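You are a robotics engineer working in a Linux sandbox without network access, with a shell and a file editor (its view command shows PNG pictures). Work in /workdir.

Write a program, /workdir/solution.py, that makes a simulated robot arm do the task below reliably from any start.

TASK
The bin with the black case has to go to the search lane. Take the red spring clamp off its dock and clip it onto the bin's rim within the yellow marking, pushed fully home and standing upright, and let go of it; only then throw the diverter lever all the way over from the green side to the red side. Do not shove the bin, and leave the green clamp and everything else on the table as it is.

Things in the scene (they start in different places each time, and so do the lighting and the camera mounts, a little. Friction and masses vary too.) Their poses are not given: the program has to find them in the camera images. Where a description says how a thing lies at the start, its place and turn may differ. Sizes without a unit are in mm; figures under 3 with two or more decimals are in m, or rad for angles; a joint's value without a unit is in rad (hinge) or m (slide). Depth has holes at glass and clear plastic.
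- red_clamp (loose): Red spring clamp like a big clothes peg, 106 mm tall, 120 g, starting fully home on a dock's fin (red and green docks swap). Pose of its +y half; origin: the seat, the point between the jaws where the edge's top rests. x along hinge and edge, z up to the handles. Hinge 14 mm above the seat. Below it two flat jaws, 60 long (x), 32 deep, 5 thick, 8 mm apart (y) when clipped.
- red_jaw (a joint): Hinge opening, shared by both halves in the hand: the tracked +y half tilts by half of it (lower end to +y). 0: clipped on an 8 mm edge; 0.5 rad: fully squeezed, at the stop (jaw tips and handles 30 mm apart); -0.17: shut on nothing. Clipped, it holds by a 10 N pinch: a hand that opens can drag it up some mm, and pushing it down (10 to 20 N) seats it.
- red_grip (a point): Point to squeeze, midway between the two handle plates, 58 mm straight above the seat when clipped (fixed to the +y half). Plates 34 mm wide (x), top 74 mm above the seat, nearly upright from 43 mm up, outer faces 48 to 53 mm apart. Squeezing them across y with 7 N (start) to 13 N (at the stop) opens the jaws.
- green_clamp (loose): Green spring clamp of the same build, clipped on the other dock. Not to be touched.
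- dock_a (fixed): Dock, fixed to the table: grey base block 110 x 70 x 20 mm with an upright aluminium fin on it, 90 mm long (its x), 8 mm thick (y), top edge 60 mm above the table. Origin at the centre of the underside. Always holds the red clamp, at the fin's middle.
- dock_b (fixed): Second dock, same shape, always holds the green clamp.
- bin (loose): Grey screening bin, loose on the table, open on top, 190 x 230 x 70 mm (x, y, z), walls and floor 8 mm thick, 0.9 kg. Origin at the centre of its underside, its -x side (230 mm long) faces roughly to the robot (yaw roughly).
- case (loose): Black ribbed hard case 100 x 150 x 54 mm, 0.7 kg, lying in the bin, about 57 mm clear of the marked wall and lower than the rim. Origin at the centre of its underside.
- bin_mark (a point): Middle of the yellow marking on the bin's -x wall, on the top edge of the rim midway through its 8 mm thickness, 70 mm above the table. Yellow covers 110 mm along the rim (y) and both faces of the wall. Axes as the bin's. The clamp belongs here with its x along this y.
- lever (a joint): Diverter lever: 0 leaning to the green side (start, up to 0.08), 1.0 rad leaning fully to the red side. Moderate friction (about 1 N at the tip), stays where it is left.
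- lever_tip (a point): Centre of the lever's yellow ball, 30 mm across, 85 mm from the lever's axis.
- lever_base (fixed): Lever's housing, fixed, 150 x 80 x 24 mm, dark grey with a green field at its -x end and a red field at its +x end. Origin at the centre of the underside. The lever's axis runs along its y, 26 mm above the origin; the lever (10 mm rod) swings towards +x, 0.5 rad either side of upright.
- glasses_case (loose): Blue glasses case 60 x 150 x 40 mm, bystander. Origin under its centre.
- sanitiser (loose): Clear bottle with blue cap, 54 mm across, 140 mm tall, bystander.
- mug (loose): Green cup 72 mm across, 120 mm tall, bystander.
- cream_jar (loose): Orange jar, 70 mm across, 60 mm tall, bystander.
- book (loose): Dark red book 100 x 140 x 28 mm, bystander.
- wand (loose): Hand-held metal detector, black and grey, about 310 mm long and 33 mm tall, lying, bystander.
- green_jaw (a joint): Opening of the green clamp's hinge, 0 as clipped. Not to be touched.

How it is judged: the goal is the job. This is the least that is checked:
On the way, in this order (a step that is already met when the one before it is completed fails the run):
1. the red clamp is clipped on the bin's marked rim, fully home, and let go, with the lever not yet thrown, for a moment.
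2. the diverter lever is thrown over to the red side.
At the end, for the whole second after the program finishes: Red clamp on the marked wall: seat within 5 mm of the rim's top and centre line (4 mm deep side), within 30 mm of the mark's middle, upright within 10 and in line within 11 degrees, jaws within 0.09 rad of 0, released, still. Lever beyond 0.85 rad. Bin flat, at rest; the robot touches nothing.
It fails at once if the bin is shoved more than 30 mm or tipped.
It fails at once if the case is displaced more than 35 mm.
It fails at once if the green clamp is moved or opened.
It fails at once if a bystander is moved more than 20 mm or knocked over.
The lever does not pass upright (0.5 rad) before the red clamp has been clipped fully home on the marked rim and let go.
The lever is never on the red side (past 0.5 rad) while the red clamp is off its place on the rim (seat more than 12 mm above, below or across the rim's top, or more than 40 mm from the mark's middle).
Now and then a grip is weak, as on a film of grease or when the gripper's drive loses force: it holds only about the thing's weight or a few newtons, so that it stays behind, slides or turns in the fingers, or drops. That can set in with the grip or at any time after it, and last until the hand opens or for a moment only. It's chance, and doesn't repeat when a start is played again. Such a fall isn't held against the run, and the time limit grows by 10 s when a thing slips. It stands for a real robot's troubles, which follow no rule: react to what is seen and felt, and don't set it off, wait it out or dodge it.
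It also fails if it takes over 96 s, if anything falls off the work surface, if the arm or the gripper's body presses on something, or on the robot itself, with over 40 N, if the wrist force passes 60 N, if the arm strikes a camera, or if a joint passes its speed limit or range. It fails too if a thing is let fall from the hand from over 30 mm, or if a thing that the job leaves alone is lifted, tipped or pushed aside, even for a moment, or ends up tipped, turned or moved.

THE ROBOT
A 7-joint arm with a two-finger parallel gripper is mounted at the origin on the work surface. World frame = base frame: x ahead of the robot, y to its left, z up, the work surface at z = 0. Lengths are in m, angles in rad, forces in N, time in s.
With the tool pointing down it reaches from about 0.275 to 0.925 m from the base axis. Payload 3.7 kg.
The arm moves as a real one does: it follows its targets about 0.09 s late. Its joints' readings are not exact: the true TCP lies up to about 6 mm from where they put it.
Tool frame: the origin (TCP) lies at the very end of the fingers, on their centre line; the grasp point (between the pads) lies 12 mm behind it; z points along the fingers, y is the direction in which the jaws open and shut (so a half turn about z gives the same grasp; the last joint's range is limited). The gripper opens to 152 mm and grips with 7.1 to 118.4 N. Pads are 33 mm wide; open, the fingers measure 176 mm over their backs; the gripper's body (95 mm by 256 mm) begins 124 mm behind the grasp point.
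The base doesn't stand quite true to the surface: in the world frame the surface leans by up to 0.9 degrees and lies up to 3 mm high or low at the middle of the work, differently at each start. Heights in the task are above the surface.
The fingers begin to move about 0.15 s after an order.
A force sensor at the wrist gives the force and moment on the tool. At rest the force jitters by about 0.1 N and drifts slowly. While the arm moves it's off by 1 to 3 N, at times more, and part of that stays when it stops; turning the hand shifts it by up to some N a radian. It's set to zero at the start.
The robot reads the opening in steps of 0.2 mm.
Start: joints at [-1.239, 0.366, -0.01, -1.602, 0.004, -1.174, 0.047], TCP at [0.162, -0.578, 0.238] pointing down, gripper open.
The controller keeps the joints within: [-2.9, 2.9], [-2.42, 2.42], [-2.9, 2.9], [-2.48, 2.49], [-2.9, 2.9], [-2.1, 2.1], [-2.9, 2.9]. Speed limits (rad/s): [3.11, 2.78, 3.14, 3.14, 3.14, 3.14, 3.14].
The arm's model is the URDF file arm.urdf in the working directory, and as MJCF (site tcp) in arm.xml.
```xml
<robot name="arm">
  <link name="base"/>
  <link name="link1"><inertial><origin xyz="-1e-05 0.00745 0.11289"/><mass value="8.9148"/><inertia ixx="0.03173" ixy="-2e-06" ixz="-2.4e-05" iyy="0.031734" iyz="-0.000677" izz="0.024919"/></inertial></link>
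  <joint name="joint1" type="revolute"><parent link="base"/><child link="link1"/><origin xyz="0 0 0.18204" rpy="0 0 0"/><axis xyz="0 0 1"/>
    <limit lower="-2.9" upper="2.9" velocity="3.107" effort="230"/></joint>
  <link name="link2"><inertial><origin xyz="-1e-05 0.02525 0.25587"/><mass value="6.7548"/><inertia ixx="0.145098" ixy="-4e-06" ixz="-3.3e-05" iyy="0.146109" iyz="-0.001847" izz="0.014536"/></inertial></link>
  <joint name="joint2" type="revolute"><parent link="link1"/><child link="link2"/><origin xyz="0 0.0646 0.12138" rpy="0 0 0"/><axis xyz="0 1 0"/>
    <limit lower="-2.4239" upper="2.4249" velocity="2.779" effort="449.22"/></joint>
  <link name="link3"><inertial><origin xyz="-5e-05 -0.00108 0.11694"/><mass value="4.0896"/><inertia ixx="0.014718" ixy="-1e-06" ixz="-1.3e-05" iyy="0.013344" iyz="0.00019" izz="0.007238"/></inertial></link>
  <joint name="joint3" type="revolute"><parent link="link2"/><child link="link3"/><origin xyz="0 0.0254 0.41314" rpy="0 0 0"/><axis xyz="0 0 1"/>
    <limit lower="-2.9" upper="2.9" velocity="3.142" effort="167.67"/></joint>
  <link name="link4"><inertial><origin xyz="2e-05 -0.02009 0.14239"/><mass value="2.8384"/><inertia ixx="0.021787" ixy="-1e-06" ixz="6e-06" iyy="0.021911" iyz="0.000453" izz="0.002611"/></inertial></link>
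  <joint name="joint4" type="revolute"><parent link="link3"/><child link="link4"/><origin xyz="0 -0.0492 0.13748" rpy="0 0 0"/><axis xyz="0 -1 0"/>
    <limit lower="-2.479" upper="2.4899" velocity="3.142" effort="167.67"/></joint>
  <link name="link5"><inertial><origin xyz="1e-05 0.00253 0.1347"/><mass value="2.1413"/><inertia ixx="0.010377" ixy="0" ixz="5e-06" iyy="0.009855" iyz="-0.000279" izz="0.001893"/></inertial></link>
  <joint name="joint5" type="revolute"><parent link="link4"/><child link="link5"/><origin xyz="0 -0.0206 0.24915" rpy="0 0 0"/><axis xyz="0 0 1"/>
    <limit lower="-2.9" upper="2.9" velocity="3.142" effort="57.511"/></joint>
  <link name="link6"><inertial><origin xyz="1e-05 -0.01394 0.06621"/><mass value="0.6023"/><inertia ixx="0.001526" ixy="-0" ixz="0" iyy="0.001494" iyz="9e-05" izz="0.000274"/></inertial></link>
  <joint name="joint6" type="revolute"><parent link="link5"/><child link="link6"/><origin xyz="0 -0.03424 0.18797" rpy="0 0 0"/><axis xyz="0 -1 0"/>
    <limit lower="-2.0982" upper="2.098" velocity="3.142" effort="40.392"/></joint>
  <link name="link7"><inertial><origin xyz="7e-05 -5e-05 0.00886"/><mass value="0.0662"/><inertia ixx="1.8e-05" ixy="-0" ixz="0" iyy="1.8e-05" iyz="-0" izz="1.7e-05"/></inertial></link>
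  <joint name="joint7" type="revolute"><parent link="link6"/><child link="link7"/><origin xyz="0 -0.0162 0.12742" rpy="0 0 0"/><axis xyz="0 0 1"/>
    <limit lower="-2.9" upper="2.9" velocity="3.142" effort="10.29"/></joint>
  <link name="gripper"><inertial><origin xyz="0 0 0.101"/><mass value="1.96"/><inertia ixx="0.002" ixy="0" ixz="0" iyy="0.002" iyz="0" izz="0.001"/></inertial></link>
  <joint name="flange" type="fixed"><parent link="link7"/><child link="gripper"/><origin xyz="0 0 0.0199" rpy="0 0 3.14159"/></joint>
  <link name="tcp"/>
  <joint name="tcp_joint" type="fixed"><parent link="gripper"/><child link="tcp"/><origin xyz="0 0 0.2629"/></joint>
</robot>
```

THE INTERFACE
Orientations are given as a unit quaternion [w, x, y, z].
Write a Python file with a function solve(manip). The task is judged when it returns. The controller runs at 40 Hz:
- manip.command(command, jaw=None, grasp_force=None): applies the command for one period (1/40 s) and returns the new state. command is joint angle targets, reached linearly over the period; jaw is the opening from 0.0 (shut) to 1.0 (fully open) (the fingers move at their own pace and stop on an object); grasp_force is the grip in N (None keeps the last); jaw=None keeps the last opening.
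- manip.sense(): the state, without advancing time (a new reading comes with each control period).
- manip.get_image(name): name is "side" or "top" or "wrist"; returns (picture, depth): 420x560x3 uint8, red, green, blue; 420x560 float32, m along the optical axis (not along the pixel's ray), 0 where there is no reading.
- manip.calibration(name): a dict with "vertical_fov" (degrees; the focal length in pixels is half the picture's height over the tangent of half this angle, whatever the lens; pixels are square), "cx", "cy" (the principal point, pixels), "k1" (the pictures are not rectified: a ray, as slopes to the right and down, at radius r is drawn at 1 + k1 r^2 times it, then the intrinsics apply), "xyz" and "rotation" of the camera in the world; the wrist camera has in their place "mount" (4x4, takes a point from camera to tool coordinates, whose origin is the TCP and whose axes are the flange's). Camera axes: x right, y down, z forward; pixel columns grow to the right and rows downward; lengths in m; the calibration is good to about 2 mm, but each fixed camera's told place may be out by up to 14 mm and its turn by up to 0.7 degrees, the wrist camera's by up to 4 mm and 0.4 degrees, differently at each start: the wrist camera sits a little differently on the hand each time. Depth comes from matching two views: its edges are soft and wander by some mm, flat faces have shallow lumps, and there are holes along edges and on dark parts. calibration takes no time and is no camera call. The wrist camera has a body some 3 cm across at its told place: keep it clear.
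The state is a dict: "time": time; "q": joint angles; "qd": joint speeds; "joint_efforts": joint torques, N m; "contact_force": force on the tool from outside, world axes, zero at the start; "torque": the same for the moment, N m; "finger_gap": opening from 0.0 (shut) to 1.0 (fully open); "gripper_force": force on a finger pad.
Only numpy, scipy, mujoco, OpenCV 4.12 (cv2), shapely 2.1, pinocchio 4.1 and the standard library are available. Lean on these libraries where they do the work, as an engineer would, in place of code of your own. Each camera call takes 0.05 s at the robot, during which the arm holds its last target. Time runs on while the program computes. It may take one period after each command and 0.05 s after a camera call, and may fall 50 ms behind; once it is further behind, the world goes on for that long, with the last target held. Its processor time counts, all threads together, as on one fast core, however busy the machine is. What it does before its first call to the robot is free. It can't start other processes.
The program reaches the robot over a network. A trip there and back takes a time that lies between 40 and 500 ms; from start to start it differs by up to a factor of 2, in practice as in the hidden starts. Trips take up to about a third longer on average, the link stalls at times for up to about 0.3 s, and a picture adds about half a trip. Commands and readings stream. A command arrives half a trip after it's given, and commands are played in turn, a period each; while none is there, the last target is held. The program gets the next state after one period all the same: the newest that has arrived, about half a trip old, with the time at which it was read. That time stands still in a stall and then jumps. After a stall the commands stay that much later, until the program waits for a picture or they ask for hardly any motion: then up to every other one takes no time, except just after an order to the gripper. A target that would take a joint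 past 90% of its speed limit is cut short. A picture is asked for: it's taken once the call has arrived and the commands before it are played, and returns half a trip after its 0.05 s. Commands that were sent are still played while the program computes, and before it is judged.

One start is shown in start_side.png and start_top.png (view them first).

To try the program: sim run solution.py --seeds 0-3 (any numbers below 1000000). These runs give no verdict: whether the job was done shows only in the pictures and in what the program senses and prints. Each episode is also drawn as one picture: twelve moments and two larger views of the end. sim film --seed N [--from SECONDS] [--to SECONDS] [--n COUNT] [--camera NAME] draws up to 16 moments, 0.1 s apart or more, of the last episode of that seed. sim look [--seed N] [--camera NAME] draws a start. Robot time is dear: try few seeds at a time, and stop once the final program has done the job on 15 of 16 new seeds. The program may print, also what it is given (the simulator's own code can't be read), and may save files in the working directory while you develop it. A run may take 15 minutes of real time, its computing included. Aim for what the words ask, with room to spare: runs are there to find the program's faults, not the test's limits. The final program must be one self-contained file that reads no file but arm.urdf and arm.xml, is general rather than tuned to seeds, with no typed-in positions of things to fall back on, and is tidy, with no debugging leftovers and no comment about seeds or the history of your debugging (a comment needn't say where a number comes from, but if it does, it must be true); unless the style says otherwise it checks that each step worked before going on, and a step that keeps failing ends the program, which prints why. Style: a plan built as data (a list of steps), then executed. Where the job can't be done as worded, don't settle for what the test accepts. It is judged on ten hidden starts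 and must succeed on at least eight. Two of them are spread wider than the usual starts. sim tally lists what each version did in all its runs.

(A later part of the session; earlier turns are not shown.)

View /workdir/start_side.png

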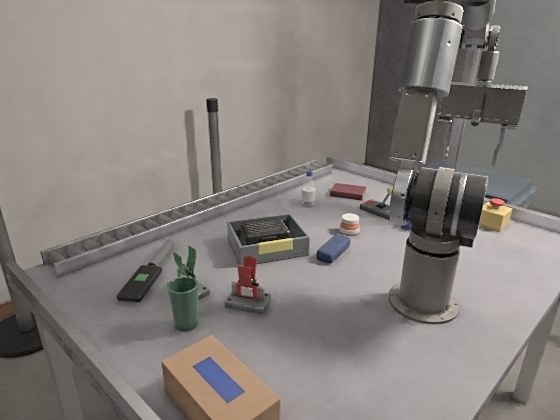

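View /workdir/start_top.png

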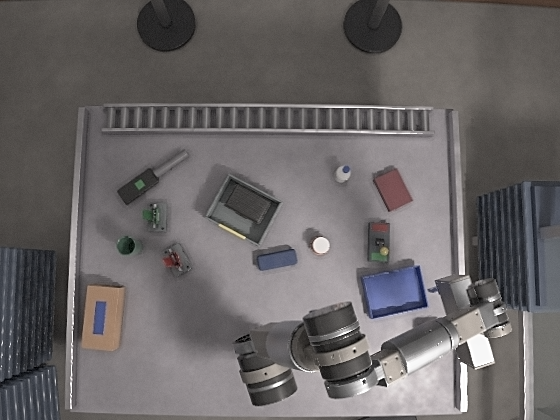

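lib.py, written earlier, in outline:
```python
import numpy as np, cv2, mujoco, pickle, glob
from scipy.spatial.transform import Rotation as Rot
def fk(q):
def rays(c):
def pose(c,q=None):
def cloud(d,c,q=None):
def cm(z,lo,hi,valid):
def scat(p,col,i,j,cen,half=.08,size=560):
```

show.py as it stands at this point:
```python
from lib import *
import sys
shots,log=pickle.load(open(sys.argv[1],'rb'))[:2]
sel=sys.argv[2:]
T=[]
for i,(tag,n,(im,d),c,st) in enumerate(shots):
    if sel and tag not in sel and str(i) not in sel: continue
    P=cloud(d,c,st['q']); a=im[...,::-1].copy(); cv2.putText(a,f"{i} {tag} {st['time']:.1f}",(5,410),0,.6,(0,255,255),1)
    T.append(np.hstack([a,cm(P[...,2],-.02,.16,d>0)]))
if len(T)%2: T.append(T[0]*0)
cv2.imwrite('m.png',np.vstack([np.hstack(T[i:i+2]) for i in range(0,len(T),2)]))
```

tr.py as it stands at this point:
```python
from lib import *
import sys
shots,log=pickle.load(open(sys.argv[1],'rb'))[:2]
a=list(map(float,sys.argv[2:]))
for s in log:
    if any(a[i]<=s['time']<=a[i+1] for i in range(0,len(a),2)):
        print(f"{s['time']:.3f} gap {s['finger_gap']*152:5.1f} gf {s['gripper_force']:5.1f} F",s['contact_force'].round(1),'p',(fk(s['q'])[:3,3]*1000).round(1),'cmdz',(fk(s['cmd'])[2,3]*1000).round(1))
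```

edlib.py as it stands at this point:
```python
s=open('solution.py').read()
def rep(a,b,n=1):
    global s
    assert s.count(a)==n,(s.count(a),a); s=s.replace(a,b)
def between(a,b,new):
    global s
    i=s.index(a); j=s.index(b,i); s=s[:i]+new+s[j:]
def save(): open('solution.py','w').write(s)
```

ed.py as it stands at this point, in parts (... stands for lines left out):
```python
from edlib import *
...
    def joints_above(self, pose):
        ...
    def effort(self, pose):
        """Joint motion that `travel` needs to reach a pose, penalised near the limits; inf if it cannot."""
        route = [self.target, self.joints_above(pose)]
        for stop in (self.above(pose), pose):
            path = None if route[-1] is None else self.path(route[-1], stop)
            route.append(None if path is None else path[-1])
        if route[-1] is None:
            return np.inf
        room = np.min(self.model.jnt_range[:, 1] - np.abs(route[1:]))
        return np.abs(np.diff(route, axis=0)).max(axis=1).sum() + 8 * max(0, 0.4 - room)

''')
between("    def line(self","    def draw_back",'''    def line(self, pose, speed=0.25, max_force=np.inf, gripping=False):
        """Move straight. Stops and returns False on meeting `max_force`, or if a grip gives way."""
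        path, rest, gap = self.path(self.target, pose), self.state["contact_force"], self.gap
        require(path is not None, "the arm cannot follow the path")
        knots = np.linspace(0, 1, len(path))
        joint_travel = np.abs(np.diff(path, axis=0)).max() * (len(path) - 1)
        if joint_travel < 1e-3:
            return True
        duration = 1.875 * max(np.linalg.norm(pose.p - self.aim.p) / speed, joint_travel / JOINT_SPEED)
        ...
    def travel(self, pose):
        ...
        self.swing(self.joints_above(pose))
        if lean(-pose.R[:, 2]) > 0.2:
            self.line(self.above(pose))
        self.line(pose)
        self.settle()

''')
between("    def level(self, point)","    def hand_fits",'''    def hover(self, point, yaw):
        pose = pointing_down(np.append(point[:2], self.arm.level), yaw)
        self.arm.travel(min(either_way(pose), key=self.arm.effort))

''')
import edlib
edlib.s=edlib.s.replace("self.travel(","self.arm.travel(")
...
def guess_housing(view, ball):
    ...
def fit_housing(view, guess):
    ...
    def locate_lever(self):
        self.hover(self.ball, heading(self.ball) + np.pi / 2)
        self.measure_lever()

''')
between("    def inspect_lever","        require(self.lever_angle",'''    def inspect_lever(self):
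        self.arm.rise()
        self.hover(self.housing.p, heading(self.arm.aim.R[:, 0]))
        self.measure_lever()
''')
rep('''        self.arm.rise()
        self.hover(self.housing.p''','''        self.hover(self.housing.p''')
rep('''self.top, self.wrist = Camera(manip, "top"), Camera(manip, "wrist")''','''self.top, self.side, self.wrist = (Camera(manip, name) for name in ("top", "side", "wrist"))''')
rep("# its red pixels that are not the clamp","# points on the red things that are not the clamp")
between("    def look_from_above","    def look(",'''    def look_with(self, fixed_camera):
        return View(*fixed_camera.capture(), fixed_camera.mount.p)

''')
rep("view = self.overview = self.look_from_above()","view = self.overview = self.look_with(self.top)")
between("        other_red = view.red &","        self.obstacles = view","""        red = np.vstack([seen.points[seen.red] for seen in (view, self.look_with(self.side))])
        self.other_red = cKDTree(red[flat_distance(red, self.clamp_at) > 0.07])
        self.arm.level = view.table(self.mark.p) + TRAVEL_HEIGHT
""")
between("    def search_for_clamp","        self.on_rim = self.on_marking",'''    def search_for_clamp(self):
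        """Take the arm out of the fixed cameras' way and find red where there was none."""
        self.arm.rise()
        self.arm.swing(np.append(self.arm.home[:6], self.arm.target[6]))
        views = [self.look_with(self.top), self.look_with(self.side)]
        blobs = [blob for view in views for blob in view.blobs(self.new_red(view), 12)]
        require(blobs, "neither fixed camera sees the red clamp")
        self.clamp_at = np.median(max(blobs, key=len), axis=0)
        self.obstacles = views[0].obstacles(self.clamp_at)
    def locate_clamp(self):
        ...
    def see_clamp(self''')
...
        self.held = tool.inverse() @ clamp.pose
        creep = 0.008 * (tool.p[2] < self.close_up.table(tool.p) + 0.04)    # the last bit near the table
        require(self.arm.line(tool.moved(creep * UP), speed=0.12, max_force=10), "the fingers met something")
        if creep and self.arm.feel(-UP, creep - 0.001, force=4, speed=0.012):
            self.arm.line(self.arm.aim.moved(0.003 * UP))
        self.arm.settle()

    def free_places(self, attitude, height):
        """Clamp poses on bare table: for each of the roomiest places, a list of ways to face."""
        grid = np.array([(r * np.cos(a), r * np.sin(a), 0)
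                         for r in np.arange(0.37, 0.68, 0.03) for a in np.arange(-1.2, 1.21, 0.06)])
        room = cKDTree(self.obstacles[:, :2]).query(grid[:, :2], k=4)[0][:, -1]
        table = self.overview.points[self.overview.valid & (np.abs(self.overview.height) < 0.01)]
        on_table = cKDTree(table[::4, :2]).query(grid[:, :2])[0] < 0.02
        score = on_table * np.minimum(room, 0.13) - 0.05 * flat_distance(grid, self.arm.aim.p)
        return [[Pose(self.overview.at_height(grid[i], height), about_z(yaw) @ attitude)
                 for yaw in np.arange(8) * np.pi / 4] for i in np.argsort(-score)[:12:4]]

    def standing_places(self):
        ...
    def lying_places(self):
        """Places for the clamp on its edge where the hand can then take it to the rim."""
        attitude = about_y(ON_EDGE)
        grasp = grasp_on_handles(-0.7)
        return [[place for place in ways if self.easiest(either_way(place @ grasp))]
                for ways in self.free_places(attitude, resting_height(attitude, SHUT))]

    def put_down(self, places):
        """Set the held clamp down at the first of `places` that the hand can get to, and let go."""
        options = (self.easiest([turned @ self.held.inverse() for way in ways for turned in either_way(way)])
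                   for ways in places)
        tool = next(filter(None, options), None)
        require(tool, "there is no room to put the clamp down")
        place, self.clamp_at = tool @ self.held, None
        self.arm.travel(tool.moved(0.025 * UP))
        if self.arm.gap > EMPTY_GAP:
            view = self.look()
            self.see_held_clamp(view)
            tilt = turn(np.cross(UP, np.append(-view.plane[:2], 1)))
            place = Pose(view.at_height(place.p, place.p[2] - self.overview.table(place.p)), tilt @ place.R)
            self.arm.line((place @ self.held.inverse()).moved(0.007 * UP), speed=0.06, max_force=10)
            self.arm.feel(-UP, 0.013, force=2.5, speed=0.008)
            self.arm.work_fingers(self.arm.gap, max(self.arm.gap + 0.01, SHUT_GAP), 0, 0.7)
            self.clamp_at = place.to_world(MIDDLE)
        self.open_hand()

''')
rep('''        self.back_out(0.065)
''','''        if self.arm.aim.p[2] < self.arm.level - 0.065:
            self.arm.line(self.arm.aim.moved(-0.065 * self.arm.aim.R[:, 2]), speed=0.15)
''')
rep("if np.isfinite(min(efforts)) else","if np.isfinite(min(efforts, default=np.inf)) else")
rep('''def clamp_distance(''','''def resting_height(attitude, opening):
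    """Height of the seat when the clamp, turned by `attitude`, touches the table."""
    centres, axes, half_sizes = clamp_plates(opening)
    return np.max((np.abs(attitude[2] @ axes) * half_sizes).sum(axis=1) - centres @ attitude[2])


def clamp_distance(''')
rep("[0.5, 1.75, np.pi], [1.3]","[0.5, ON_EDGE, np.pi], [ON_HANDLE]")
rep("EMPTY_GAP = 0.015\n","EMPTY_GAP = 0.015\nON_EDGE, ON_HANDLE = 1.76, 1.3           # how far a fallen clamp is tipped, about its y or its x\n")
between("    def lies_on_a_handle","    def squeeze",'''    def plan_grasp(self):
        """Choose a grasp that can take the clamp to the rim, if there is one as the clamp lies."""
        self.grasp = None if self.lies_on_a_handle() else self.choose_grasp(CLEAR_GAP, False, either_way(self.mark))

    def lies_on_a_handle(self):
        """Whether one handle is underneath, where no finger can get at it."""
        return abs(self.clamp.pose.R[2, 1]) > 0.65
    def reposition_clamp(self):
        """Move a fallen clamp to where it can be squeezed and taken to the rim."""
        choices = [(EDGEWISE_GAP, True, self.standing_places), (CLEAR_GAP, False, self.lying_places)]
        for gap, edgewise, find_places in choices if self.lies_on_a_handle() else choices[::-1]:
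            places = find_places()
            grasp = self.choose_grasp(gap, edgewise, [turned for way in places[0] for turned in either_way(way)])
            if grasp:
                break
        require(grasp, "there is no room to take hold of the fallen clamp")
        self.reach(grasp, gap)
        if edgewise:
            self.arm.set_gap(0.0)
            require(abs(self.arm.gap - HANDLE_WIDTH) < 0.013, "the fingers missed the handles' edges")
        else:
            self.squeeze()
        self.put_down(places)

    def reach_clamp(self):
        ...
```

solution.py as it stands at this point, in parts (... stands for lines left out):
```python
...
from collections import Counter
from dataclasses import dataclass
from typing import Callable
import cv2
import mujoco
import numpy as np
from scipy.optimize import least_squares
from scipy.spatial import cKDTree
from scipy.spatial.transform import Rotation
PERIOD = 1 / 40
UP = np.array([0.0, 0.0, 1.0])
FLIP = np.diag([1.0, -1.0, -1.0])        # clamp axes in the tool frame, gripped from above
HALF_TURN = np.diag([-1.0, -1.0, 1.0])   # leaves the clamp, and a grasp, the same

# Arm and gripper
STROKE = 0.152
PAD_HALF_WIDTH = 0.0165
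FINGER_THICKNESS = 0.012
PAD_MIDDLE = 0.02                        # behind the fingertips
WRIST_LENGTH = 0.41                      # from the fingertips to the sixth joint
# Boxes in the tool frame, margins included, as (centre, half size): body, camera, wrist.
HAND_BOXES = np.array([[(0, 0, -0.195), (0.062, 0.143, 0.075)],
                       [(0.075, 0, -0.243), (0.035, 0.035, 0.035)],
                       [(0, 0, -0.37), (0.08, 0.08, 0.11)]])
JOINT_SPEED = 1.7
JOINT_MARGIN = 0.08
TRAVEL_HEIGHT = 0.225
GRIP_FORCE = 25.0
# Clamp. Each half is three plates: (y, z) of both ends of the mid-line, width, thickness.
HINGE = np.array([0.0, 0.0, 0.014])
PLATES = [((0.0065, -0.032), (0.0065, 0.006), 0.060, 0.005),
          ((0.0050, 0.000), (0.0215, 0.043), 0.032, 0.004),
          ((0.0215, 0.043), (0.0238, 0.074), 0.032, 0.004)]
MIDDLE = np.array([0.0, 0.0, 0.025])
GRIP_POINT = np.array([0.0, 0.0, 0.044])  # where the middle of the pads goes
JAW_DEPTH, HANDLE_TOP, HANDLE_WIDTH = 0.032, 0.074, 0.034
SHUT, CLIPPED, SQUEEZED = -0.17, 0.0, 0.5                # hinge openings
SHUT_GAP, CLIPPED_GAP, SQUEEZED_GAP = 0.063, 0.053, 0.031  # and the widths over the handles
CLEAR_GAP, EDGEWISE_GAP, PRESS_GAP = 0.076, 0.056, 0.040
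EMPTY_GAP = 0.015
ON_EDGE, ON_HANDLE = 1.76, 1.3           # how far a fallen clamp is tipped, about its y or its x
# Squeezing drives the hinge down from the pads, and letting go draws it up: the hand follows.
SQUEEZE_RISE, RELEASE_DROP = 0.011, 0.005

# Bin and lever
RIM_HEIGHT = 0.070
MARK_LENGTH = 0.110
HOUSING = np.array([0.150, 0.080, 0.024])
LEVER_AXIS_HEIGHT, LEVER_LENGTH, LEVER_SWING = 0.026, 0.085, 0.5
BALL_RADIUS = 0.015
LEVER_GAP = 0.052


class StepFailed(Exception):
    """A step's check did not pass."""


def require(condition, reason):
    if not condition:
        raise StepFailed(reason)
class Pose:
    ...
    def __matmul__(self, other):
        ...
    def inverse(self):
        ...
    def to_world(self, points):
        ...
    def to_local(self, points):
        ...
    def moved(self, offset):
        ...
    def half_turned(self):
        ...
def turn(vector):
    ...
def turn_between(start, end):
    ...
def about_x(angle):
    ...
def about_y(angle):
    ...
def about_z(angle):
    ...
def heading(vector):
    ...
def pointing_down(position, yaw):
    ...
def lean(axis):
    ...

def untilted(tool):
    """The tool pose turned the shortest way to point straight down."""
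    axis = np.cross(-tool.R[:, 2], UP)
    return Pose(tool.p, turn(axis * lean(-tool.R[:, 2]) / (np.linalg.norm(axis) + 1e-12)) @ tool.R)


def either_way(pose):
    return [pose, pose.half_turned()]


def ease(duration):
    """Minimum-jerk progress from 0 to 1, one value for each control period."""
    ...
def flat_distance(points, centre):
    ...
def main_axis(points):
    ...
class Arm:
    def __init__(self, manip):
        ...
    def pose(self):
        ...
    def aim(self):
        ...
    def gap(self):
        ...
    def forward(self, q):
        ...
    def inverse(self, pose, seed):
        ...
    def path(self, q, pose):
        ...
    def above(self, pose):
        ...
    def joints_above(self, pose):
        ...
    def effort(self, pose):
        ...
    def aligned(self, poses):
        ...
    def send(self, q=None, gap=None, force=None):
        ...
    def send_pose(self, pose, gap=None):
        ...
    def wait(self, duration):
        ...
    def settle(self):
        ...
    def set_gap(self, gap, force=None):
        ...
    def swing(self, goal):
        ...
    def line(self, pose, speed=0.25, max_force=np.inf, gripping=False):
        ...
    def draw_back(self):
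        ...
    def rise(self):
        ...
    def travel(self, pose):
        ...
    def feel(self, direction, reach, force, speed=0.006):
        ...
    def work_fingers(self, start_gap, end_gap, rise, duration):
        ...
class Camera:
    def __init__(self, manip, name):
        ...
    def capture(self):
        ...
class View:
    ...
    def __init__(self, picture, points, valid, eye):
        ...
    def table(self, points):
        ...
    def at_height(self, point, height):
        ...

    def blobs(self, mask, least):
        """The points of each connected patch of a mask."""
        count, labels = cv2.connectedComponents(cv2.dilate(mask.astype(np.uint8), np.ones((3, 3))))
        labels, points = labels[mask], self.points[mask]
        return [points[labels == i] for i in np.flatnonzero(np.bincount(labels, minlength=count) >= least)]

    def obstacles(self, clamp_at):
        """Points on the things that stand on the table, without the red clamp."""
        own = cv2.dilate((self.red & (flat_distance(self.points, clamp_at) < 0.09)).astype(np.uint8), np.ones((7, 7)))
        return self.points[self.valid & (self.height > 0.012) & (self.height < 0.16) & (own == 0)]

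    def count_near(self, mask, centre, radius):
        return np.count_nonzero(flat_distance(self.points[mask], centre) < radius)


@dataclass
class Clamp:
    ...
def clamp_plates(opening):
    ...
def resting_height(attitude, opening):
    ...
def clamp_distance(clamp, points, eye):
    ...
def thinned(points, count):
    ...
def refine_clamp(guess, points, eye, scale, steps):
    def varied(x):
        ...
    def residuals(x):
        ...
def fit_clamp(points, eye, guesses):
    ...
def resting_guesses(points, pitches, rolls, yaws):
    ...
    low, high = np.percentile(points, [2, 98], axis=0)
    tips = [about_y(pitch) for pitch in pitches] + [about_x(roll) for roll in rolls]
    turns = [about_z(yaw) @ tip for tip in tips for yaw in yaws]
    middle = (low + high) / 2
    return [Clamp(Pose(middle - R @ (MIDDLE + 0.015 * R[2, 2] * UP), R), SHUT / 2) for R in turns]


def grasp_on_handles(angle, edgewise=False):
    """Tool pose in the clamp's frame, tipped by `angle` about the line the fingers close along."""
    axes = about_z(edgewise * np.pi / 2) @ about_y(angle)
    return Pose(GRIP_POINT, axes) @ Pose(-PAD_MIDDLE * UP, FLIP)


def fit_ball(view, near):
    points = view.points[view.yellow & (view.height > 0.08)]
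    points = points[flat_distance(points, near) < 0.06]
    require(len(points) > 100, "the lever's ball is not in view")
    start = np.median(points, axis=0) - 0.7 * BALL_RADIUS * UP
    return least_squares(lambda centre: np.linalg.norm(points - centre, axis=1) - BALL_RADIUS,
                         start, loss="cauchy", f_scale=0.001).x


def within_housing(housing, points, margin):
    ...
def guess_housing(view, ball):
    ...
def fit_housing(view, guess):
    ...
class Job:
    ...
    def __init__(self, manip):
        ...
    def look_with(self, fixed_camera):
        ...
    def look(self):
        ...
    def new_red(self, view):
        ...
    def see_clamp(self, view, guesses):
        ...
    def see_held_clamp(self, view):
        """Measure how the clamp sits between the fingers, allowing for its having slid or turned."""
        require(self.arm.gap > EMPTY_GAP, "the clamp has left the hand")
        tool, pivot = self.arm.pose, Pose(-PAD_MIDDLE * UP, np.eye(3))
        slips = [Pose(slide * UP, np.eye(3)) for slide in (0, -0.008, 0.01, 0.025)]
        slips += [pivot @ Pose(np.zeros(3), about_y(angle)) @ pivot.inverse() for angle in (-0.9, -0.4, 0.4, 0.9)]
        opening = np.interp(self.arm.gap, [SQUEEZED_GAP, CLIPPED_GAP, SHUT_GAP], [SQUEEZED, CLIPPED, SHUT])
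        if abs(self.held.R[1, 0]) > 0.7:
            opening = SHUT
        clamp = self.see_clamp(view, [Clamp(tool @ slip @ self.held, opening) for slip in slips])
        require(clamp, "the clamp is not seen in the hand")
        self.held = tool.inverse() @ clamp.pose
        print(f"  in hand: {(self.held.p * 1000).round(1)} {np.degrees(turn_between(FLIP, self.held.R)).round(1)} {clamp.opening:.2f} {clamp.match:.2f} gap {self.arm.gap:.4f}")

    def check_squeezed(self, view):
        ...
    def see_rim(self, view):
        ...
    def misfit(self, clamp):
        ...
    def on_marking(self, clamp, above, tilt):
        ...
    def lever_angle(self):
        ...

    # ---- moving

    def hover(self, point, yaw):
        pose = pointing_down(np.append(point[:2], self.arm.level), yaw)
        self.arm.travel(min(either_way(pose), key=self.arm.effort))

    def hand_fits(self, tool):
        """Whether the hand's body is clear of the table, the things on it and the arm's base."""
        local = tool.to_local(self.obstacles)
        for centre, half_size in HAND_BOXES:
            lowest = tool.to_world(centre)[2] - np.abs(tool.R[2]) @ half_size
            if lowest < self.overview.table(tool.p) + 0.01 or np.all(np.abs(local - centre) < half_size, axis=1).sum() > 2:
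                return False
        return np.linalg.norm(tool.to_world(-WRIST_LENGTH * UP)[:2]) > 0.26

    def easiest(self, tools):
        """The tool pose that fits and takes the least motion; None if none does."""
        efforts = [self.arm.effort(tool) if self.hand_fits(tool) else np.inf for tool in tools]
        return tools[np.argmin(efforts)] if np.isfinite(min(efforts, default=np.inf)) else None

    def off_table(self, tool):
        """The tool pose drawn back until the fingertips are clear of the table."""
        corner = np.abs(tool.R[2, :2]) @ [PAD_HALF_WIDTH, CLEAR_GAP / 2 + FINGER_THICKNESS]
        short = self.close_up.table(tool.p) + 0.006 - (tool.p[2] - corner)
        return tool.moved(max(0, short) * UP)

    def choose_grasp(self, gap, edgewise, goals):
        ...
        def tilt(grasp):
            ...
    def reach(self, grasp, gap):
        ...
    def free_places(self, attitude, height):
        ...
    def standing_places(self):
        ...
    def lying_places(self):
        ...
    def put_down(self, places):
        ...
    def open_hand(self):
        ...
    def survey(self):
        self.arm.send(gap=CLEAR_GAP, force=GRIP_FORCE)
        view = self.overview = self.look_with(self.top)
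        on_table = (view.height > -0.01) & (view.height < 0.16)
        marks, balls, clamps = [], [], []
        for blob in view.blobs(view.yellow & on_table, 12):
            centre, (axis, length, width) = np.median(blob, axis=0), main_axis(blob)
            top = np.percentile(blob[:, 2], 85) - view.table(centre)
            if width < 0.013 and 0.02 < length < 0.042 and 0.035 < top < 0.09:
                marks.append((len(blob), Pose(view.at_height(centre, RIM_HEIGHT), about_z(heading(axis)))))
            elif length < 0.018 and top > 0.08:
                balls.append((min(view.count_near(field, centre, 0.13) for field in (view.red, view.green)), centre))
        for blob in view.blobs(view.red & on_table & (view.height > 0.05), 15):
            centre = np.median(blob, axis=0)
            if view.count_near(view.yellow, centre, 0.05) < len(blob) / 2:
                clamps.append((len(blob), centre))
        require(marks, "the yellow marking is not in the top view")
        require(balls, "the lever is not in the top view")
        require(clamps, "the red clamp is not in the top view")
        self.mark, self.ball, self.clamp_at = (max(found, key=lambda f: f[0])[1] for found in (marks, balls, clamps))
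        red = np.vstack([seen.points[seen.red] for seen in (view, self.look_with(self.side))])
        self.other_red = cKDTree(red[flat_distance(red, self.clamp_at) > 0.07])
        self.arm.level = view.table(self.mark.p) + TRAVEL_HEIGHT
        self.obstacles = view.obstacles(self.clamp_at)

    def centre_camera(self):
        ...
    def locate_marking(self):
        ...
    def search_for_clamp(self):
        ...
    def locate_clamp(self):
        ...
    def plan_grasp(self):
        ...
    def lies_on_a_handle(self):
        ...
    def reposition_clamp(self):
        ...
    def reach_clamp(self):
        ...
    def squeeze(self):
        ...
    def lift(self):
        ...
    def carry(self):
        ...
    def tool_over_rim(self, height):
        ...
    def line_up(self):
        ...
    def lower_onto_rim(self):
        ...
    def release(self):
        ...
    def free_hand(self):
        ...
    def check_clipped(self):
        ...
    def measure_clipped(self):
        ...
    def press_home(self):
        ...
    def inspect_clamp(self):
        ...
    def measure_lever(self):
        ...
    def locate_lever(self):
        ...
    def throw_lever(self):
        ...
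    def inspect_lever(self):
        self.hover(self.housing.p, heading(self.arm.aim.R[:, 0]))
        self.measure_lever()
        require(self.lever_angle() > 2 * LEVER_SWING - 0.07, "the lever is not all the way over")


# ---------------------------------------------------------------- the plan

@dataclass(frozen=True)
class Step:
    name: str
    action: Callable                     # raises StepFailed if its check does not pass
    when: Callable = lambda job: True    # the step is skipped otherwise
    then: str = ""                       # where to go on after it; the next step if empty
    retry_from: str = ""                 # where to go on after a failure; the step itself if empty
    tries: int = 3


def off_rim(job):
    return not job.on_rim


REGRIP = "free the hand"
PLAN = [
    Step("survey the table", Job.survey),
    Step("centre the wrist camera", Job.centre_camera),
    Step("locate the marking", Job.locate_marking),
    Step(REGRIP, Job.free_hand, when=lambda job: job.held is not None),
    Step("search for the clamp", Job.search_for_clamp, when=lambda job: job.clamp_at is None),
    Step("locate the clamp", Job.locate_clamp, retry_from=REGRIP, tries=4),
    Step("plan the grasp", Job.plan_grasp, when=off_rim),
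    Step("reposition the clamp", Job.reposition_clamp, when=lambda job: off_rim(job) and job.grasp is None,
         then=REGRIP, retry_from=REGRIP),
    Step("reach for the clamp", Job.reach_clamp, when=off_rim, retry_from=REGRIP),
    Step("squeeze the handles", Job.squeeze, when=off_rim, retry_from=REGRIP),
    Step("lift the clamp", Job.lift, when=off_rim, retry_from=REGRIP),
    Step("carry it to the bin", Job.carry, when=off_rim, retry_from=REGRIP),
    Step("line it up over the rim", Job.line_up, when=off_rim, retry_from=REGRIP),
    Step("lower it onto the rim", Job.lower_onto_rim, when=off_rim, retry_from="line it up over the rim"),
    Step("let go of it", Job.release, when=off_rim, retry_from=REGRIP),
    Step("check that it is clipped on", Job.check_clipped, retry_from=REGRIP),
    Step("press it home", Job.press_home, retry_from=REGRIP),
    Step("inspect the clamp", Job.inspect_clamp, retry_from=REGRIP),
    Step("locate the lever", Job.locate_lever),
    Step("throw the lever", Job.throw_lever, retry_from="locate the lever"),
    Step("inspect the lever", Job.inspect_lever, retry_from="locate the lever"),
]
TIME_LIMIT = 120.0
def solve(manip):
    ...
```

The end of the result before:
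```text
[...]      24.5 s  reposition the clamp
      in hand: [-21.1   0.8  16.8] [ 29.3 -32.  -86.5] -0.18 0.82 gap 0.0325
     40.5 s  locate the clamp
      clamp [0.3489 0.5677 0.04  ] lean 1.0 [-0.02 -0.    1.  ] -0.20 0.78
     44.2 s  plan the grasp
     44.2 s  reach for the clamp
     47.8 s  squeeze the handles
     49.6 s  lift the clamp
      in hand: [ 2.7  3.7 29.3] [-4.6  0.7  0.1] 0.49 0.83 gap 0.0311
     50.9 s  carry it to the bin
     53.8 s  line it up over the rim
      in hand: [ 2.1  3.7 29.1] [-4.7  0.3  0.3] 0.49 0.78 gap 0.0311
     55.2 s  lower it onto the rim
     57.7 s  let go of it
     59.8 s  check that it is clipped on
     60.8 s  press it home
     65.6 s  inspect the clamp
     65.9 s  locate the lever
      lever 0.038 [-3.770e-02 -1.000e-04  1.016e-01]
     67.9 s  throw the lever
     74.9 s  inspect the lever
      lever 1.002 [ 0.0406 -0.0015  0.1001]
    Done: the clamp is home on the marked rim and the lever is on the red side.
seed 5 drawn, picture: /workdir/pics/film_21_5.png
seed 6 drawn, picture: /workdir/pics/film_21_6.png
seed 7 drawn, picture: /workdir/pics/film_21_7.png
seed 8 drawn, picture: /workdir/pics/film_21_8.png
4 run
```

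```bash
cd /workdir; python - <<'E'
from lib import *
for f in ['d/r_57699.pk','d/r_8173.pk']:
  sh,log=pickle.load(open(f,'rb')); print([(i,s[0],round(s[4]['time'],1)) for i,s in enumerate(sh)])
E
python show.py d/r_57699.pk 7 9 10 11; cp m.png m1.png;  python show.py d/r_8173.pk 7 9; python -c "
import cv2,numpy as np; cv2.imwrite('m.png',np.vstack([cv2.imread('m1.png'),cv2.imread('m.png')]))"; python tr.py d/r_57699.pk 29.2 30.3 | awk 'NR%2'
```

View /workdir/m.png

```text
[(0, 'top', 0.3), (1, 'side', 0.5), (2, 'wrist', 0.9), (3, 'wrist', 3.4), (4, 'wrist', 5.7), (5, 'wrist', 7.6), (6, 'wrist', 12.0), (7, 'top', 22.7), (8, 'side', 22.9), (9, 'wrist', 25.5), (10, 'wrist', 29.1), (11, 'wrist', 34.6), (12, 'wrist', 38.6), (13, 'wrist', 44.1), (14, 'wrist', 47.9)]
[(0, 'top', 0.2), (1, 'side', 0.3), (2, 'wrist', 0.9), (3, 'wrist', 3.1), (4, 'wrist', 5.4), (5, 'wrist', 7.4), (6, 'wrist', 11.8), (7, 'top', 20.4), (8, 'side', 20.6), (9, 'wrist', 22.8), (10, 'wrist', 25.6), (11, 'wrist', 27.4), (12, 'wrist', 30.2)]
29.217 gap  55.9 gf   0.0 F [-4.  -3.6  1.5] p [525.8 287.4  84.9] cmdz 84.1
29.283 gap  55.9 gf   0.0 F [-4.3 -3.6  1.5] p [525.8 287.4  84.8] cmdz 83.9
29.325 gap  55.9 gf   0.0 F [-4.3 -3.4  1.4] p [525.7 287.5  84.8] cmdz 83.2
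29.383 gap  55.9 gf   0.0 F [-3.6 -2.9  1.6] p [525.7 287.5  84.8] cmdz 81.9
29.433 gap  55.9 gf   0.0 F [-4.1 -3.5  2. ] p [525.3 287.2  84.5] cmdz 79.9
29.483 gap  55.9 gf   0.0 F [-3.8 -3.4  2.4] p [524.9 287.   84.1] cmdz 77.2
29.525 gap  55.9 gf   0.0 F [-3.7 -2.9  2.8] p [524.6 286.7  83.3] cmdz 73.7
29.567 gap  55.9 gf   0.0 F [-3.5 -2.6  1.8] p [524.  286.3  82. ] cmdz 69.7
29.600 gap  55.9 gf   0.0 F [-2.4 -3.   2.2] p [523.4 285.7  80.7] cmdz 65.2
29.683 gap  55.9 gf   0.0 F [-3.5 -2.4  1.5] p [520.7 283.7  75.6] cmdz 60.5
29.725 gap  55.9 gf   0.0 F [-4.5 -2.7  0.9] p [518.8 282.3  72.2] cmdz 55.8
29.775 gap  55.9 gf   0.0 F [-4.9 -4.4  1.2] p [516.1 280.2  67.4] cmdz 51.2
29.825 gap  55.9 gf   0.0 F [-3.9 -3.6  1.1] p [513.2 277.9  62.3] cmdz 46.9
29.850 gap  55.9 gf   0.0 F [-4.4 -3.3  1. ] p [511.6 276.7  59.5] cmdz 43.2
29.933 gap  55.9 gf   0.0 F [-4.3 -2.9  1.4] p [506.3 272.7  50.6] cmdz 40.0
29.983 gap  55.9 gf   0.0 F [-3.5 -3.2  1.6] p [503.3 270.4  45.8] cmdz 37.6
30.033 gap  55.9 gf   0.0 F [-3.6 -3.6 -0.1] p [501.3 268.   42.1] cmdz 36.0
30.075 gap  55.9 gf   3.8 F [-3.4  0.   5.2] p [500.3 266.1  39.8] cmdz 35.0
30.133 gap  55.9 gf  13.2 F [ 2.8  9.2 26.6] p [501.1 264.6  38.1] cmdz 36.1
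30.167 gap  55.9 gf  14.5 F [ 4.  10.5 29.4] p [501.6 264.2  37.7] cmdz 38.6
30.233 gap  55.9 gf  17.1 F [ 5.2 12.9 36. ] p [502.1 263.8  37. ] cmdz 38.6
30.283 gap  55.9 gf  15.1 F [ 4.3 11.4 32.9] p [502.2 263.7  36.9] cmdz 38.6
```

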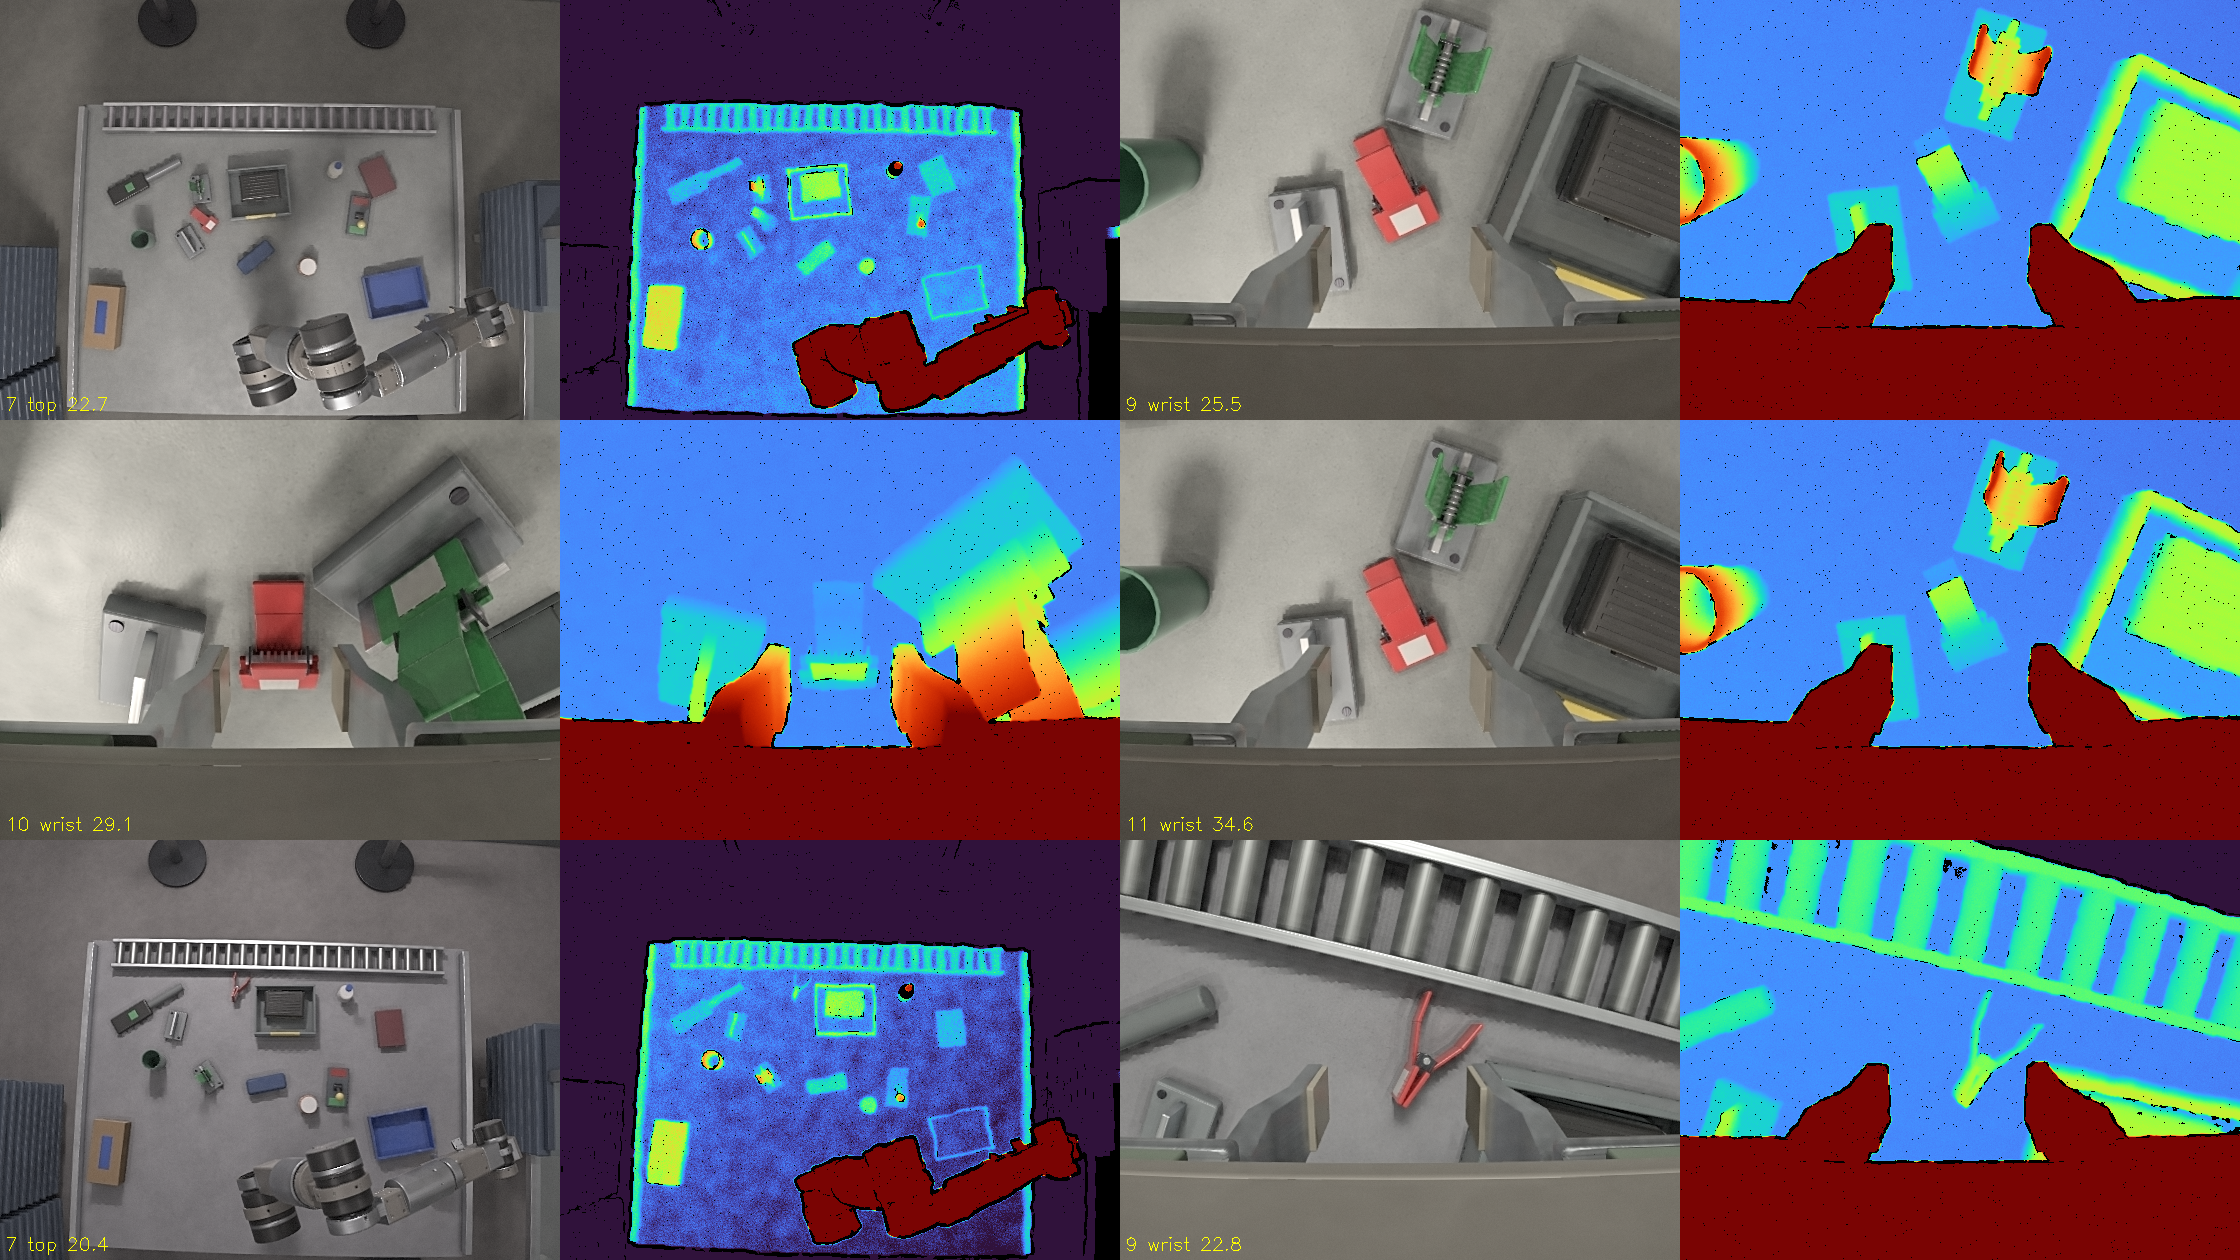

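```bash
cd /workdir; cat > ed.py <<'E'
from edlib import *
between("# Boxes in the tool frame","JOINT_SPEED",'''# Boxes in the tool frame as (centre, half size): body, camera and wrist.
HAND_BOXES = np.array([[(0, 0, -0.196), (0.048, 0.128, 0.06)],
                       [(0.075, 0, -0.243), (0.02, 0.02, 0.02)],
                       [(0, 0, -0.37), (0.065, 0.065, 0.11)]])
# One finger, from its pad outwards: the tip and the bowed shank.
FINGER_BOXES = np.array([[(0, 0.006, -0.025), (PAD_HALF_WIDTH, 0.006, 0.025)],
                         [(0, 0.012, -0.093), (PAD_HALF_WIDTH, 0.012, 0.043)]])
APPROACH = 0.07
''')
rep("CLEAR_GAP, EDGEWISE_GAP, PRESS_GAP = 0.076, 0.056, 0.040","CLEAR_GAP, PRESS_GAP = 0.076, 0.040")
rep("JAW_DEPTH, HANDLE_TOP, HANDLE_WIDTH = 0.032, 0.074, 0.034","JAW_DEPTH, HANDLE_TOP = 0.032, 0.074")
rep("EMPTY_GAP = 0.015","EMPTY_GAP = 0.008")
rep('''class StepFailed''','''@dataclass(frozen=True)
class Hold:
    """A way to take the clamp between the pads."""
    height: float       # of the pads' middle above the seat
    turn: float         # about the clamp's z: 0 closes the fingers along its y
    open_gap: float
    closed_gap: float


HANDLES = Hold(GRIP_POINT[2], 0.0, CLEAR_GAP, SQUEEZED_GAP)
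HANDLE_EDGES = Hold(GRIP_POINT[2], np.pi / 2, 0.052, 0.034)
JAWS = Hold(-0.012, 0.0, 0.04, 0.016)


class StepFailed''')
between("def grasp_on_handles","def fit_ball",'''def grasp_pose(hold, angle):
    """Tool pose in the clamp's frame, tipped by `angle` about the line the fingers close along."""
    return Pose(hold.height * UP, about_z(hold.turn) @ about_y(angle)) @ Pose(-PAD_MIDDLE * UP, FLIP)


def clearance(boxes, points):
    """Distance from boxes to points, a few stray points aside."""
    outside = np.maximum(np.abs(points - boxes[:, :1]) - boxes[:, 1:], 0)
    distances = np.sqrt(np.append((outside ** 2).sum(axis=2).min(axis=0), np.ones(4)))
    return np.partition(distances, 3)[3]


''')
between("    def obstacles(self","    def count_near",'''    def obstacles(self, clamp_at, cell, radius=np.inf):
        """Points that fill the things standing on the table, without the red clamp."""
        distance = flat_distance(self.points, clamp_at)
        clamp = cv2.morphologyEx((self.red & (distance < 0.09)).astype(np.uint8), cv2.MORPH_CLOSE, np.ones((11, 11)))
        others = self.valid & (distance < radius) & (cv2.dilate(clamp, np.ones((7, 7))) == 0)
        mask = others & (self.height > 0.012) & (self.height < 0.17)
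        points, height = self.points[mask], self.height[mask]
        cells = np.round(points[:, :2] / cell) @ [1, 1j]
        by_height = np.argsort(-height)
        tops = by_height[np.unique(cells[by_height], return_index=True)[1]]
        return np.vstack([points[tops][height[tops] > depth] - depth * UP for depth in np.arange(0, 0.17, 0.02)])

''')
rep("view.obstacles(self.clamp_at)","view.obstacles(self.clamp_at, cell=0.01)")
rep("views[0].obstacles(self.clamp_at)","views[0].obstacles(self.clamp_at, cell=0.01)")
between("    def hand_fits","    def easiest",'''    def hand_fits(self, tool):
        """Whether the hand's body is clear of the table, the things on it and the arm's base."""
        lowest = np.min(tool.to_world(HAND_BOXES[:, 0])[:, 2] - HAND_BOXES[:, 1] @ np.abs(tool.R[2]))
        near = self.obstacles[self.obstacles[:, 2] > lowest - 0.02]
        return (lowest > self.overview.table(tool.p) + 0.025 and clearance(HAND_BOXES, tool.to_local(near)) > 0.018
                and np.linalg.norm(tool.to_world(-WRIST_LENGTH * UP)[:2]) > 0.26)

''')
between("    def off_table","    def free_places",'''    def off_table(self, tool, hold):
        """The tool pose raised until the open fingertips are clear of the table."""
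        corner = np.abs(tool.R[2, :2]) @ [PAD_HALF_WIDTH, hold.open_gap / 2 + FINGER_THICKNESS]
        short = self.close_up.table(tool.p) + 0.006 - (tool.p[2] - corner)
        return tool.moved(max(0, short) * UP)

    def choose_grasp(self, hold, goals):
        """A roomy, little tilted grasp (tool in the clamp's frame) that also fits at one of `goals`."""
        middle = self.clamp.pose.to_world(MIDDLE)
        nearby = self.close_up.obstacles(middle, cell=0.003, radius=0.17)
        nearby = nearby[np.linalg.norm(nearby - self.clamp.pose.to_world(HINGE), axis=1) > 0.027]
        options = []
        for angle in np.radians(np.arange(-130, 131, 10)):
            tool = self.off_table(self.clamp.pose @ grasp_pose(hold, angle), hold)
            tilt_here = lean(-tool.R[:, 2])
            if tilt_here > 1.0:
                continue
            local = tool.to_local(nearby)
            local[:, 1] = np.abs(local[:, 1]) - hold.open_gap / 2
            room = clearance(FINGER_BOXES, local)
            tilt_there = lean(-(goals[0] @ grasp_pose(hold, angle)).R[:, 2])
            if room > 0.003 and tilt_there < 1.5:
                options.append((max(tilt_here / 0.8, tilt_there / 1.1) + 100 * max(0, 0.012 - room), tool))
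        for _, tool in sorted(options, key=lambda option: option[0]):
            for way in sorted(either_way(tool), key=lambda way: self.arm.effort(backed_off(way))):
                grasp = self.clamp.pose.inverse() @ way
                if (self.easiest([way]) and self.easiest([backed_off(way)])
                        and any(self.easiest([goal @ grasp]) for goal in goals)):
                    return grasp
        return None

    def reach(self, grasp, hold):
        """Bring the open fingers around the clamp, with a second look on the way in."""
        self.arm.send(gap=hold.open_gap)
        self.arm.travel(backed_off(self.off_table(self.clamp.pose @ grasp, hold)))
        self.close_up = self.look()
        clamp = self.see_clamp(self.close_up, [self.clamp])
        require(clamp, "the clamp is not under the hand")
        tool = self.off_table(clamp.pose @ grasp, hold)
        self.clamp, self.held = clamp, tool.inverse() @ clamp.pose
        creep = 0.022 * (tool.p[2] < self.close_up.table(tool.p) + 0.04)    # the last bit near the table
        require(self.arm.line(backed_off(tool, creep), speed=0.12, max_force=10), "the fingers met something")
        if creep and self.arm.feel(tool.R[:, 2], creep - 0.003, force=4, speed=0.012):
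            self.arm.line(backed_off(self.arm.aim, 0.003))
            require(np.linalg.norm(self.arm.aim.p - tool.p) < 0.013, "the fingers met something")
        self.arm.settle()

''')
rep('''def either_way(''','''def backed_off(tool, distance=APPROACH):
    return tool.moved(-distance * tool.R[:, 2])


def either_way(''')
rep("self.arm.line(self.arm.aim.moved(-0.065 * self.arm.aim.R[:, 2]), speed=0.15)","self.arm.line(backed_off(self.arm.aim, 0.065), speed=0.15)")
rep("grasp = grasp_on_handles(-0.7)","grasp = grasp_pose(HANDLES, -1.0)")
rep('''        return [[place for place in ways if self.easiest(either_way(place @ grasp))]
                for ways in self.free_places(attitude, resting_height(attitude, SHUT))]''','''        places = [[place for place in ways if self.easiest(either_way(backed_off(place @ grasp)))]
                  for ways in self.free_places(attitude, resting_height(attitude, SHUT))]
        return [ways for ways in places if ways]''')
rep("self.choose_grasp(CLEAR_GAP, False, either_way(self.mark))","self.choose_grasp(HANDLES, either_way(self.mark))")
between("        choices = [(EDGEWISE_GAP","    def squeeze",'''        for hold in (HANDLE_EDGES,) if self.lies_on_a_handle() else (JAWS, HANDLES, HANDLE_EDGES):
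            places = self.standing_places() if hold is HANDLE_EDGES else self.lying_places()
            goals = [turned for ways in places[:1] for way in ways for turned in either_way(way)]
            goals.sort(key=lambda goal: -goal.R[2] @ self.clamp.pose.R[2])
            grasp = goals and self.choose_grasp(hold, goals)
            if grasp:
                break
        require(grasp, "there is no room to take hold of the fallen clamp")
        self.reach(grasp, hold)
        if hold is HANDLES:
            self.squeeze()
        self.arm.set_gap(0.0)
        require(abs(self.arm.gap - hold.closed_gap) < 0.012, "the fingers missed the fallen clamp")
        self.put_down(places)

    def reach_clamp(self):
        self.reach(self.grasp, HANDLES)

''')
rep('''        if abs(self.held.R[1, 0]) > 0.7:
            opening = SHUT''','''        if abs(self.held.R[1, 0]) > 0.7 or self.held.to_local(pivot.p)[2] < 0:
            opening = SHUT    # not held across the handles''')
rep('''        room = np.min(self.model.jnt_range[:, 1] - np.abs(route[1:]))
''','''        room = np.min(self.model.jnt_range[:, 1] - np.abs(route[1:]))
        if room < 2 * JOINT_MARGIN:
            return np.inf
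''')
save()
E
python ed.py; cat > t8.py <<'E'
from lib import *
import solution as S, time, sys
class Fake:
    def __init__(s,sh): s.sh=sh; s.i=0
    def st(s): return s.sh[s.i][4]
    def sense(s): return s.st()
    def command(s,q,**k): return s.st()
    def calibration(s,n): return next(x[3] for x in s.sh if x[1]==n)
    def get_image(s,n):
        while s.sh[s.i][1]!=n: s.i+=1
        return s.sh[s.i][2]
class Stop(Exception): pass
for f,w in [('d/r_32707.pk',9),('d/r_57699.pk',9),('d/r_8173.pk',9),('d/r_40706.pk',9)]:
    sh,_=pickle.load(open(f,'rb')); m=Fake(sh); j=S.Job(m); j.arm.travel=lambda p:None; j.arm.swing=lambda p:None; j.arm.rise=lambda:None
    t=time.time(); j.survey(); print(f,time.time()-t,len(j.obstacles)); m.i=3; j.locate_marking(); m.i=4; j.locate_clamp(); t=time.time(); j.plan_grasp(); print('plan',time.time()-t)
    m.i=7; j.search_for_clamp(); m.i=w; j.arm.target=sh[w][4]['q']; j.locate_clamp(); t=time.time(); j.plan_grasp()
    def reach(g,h): print('  ->',h,'lean',np.degrees(S.lean(-(j.clamp.pose@g).R[:,2])),np.degrees(S.lean(-g.R[:,2])),time.time()-t); raise Stop
    j.reach=reach
    try: j.reach_clamp() if j.grasp else j.reposition_clamp()
    except (Stop,S.StepFailed) as e: print(e)
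E
python t8.py | grep -v -e misfit -e rim:
```

```text
d/r_32707.pk 0.0997006893157959 12184
  clamp [0.6086 0.3627 0.0686] lean 0.6 [0.   0.01 1.  ] -0.02 0.73
plan 0.023822307586669922
  clamp [0.6465 0.2548 0.0495] lean 109.6 [-0.94  0.06 -0.34] -0.18 0.63
  -> Hold(height=np.float64(0.044), turn=0.0, open_gap=0.076, closed_gap=0.031) lean 19.911959632219084 89.99999999999999 0.811748743057251

d/r_57699.pk 0.07182574272155762 12472
  clamp [0.4036 0.2959 0.0719] lean 1.5 [-0.02  0.01  1.  ] -0.03 0.81
plan 0.018943309783935547
  clamp [0.4804 0.2318 0.0255] lean 74.6 [0.01 0.96 0.27] -0.21 0.80
there is no room to take hold of the fallen clamp
d/r_8173.pk 0.05138993263244629 12207
  clamp [0.6042 0.3844 0.073 ] lean 0.9 [-0.01  0.01  1.  ] -0.01 0.79
plan 0.03628373146057129
  clamp [0.7376 0.1541 0.0417] lean 100.4 [-0.98  0.02 -0.18] -0.19 0.70
there is no room to take hold of the fallen clamp
d/r_40706.pk 0.07465052604675293 12472
  clamp [0.3832 0.2962 0.0661] lean 0.2 [-0. -0.  1.] -0.02 0.77
plan 0.03400254249572754
  clamp [0.3575 0.201  0.0206] lean 74.2 [0.   0.96 0.27] -0.19 0.78
there is no room to take hold of the fallen clamp
```

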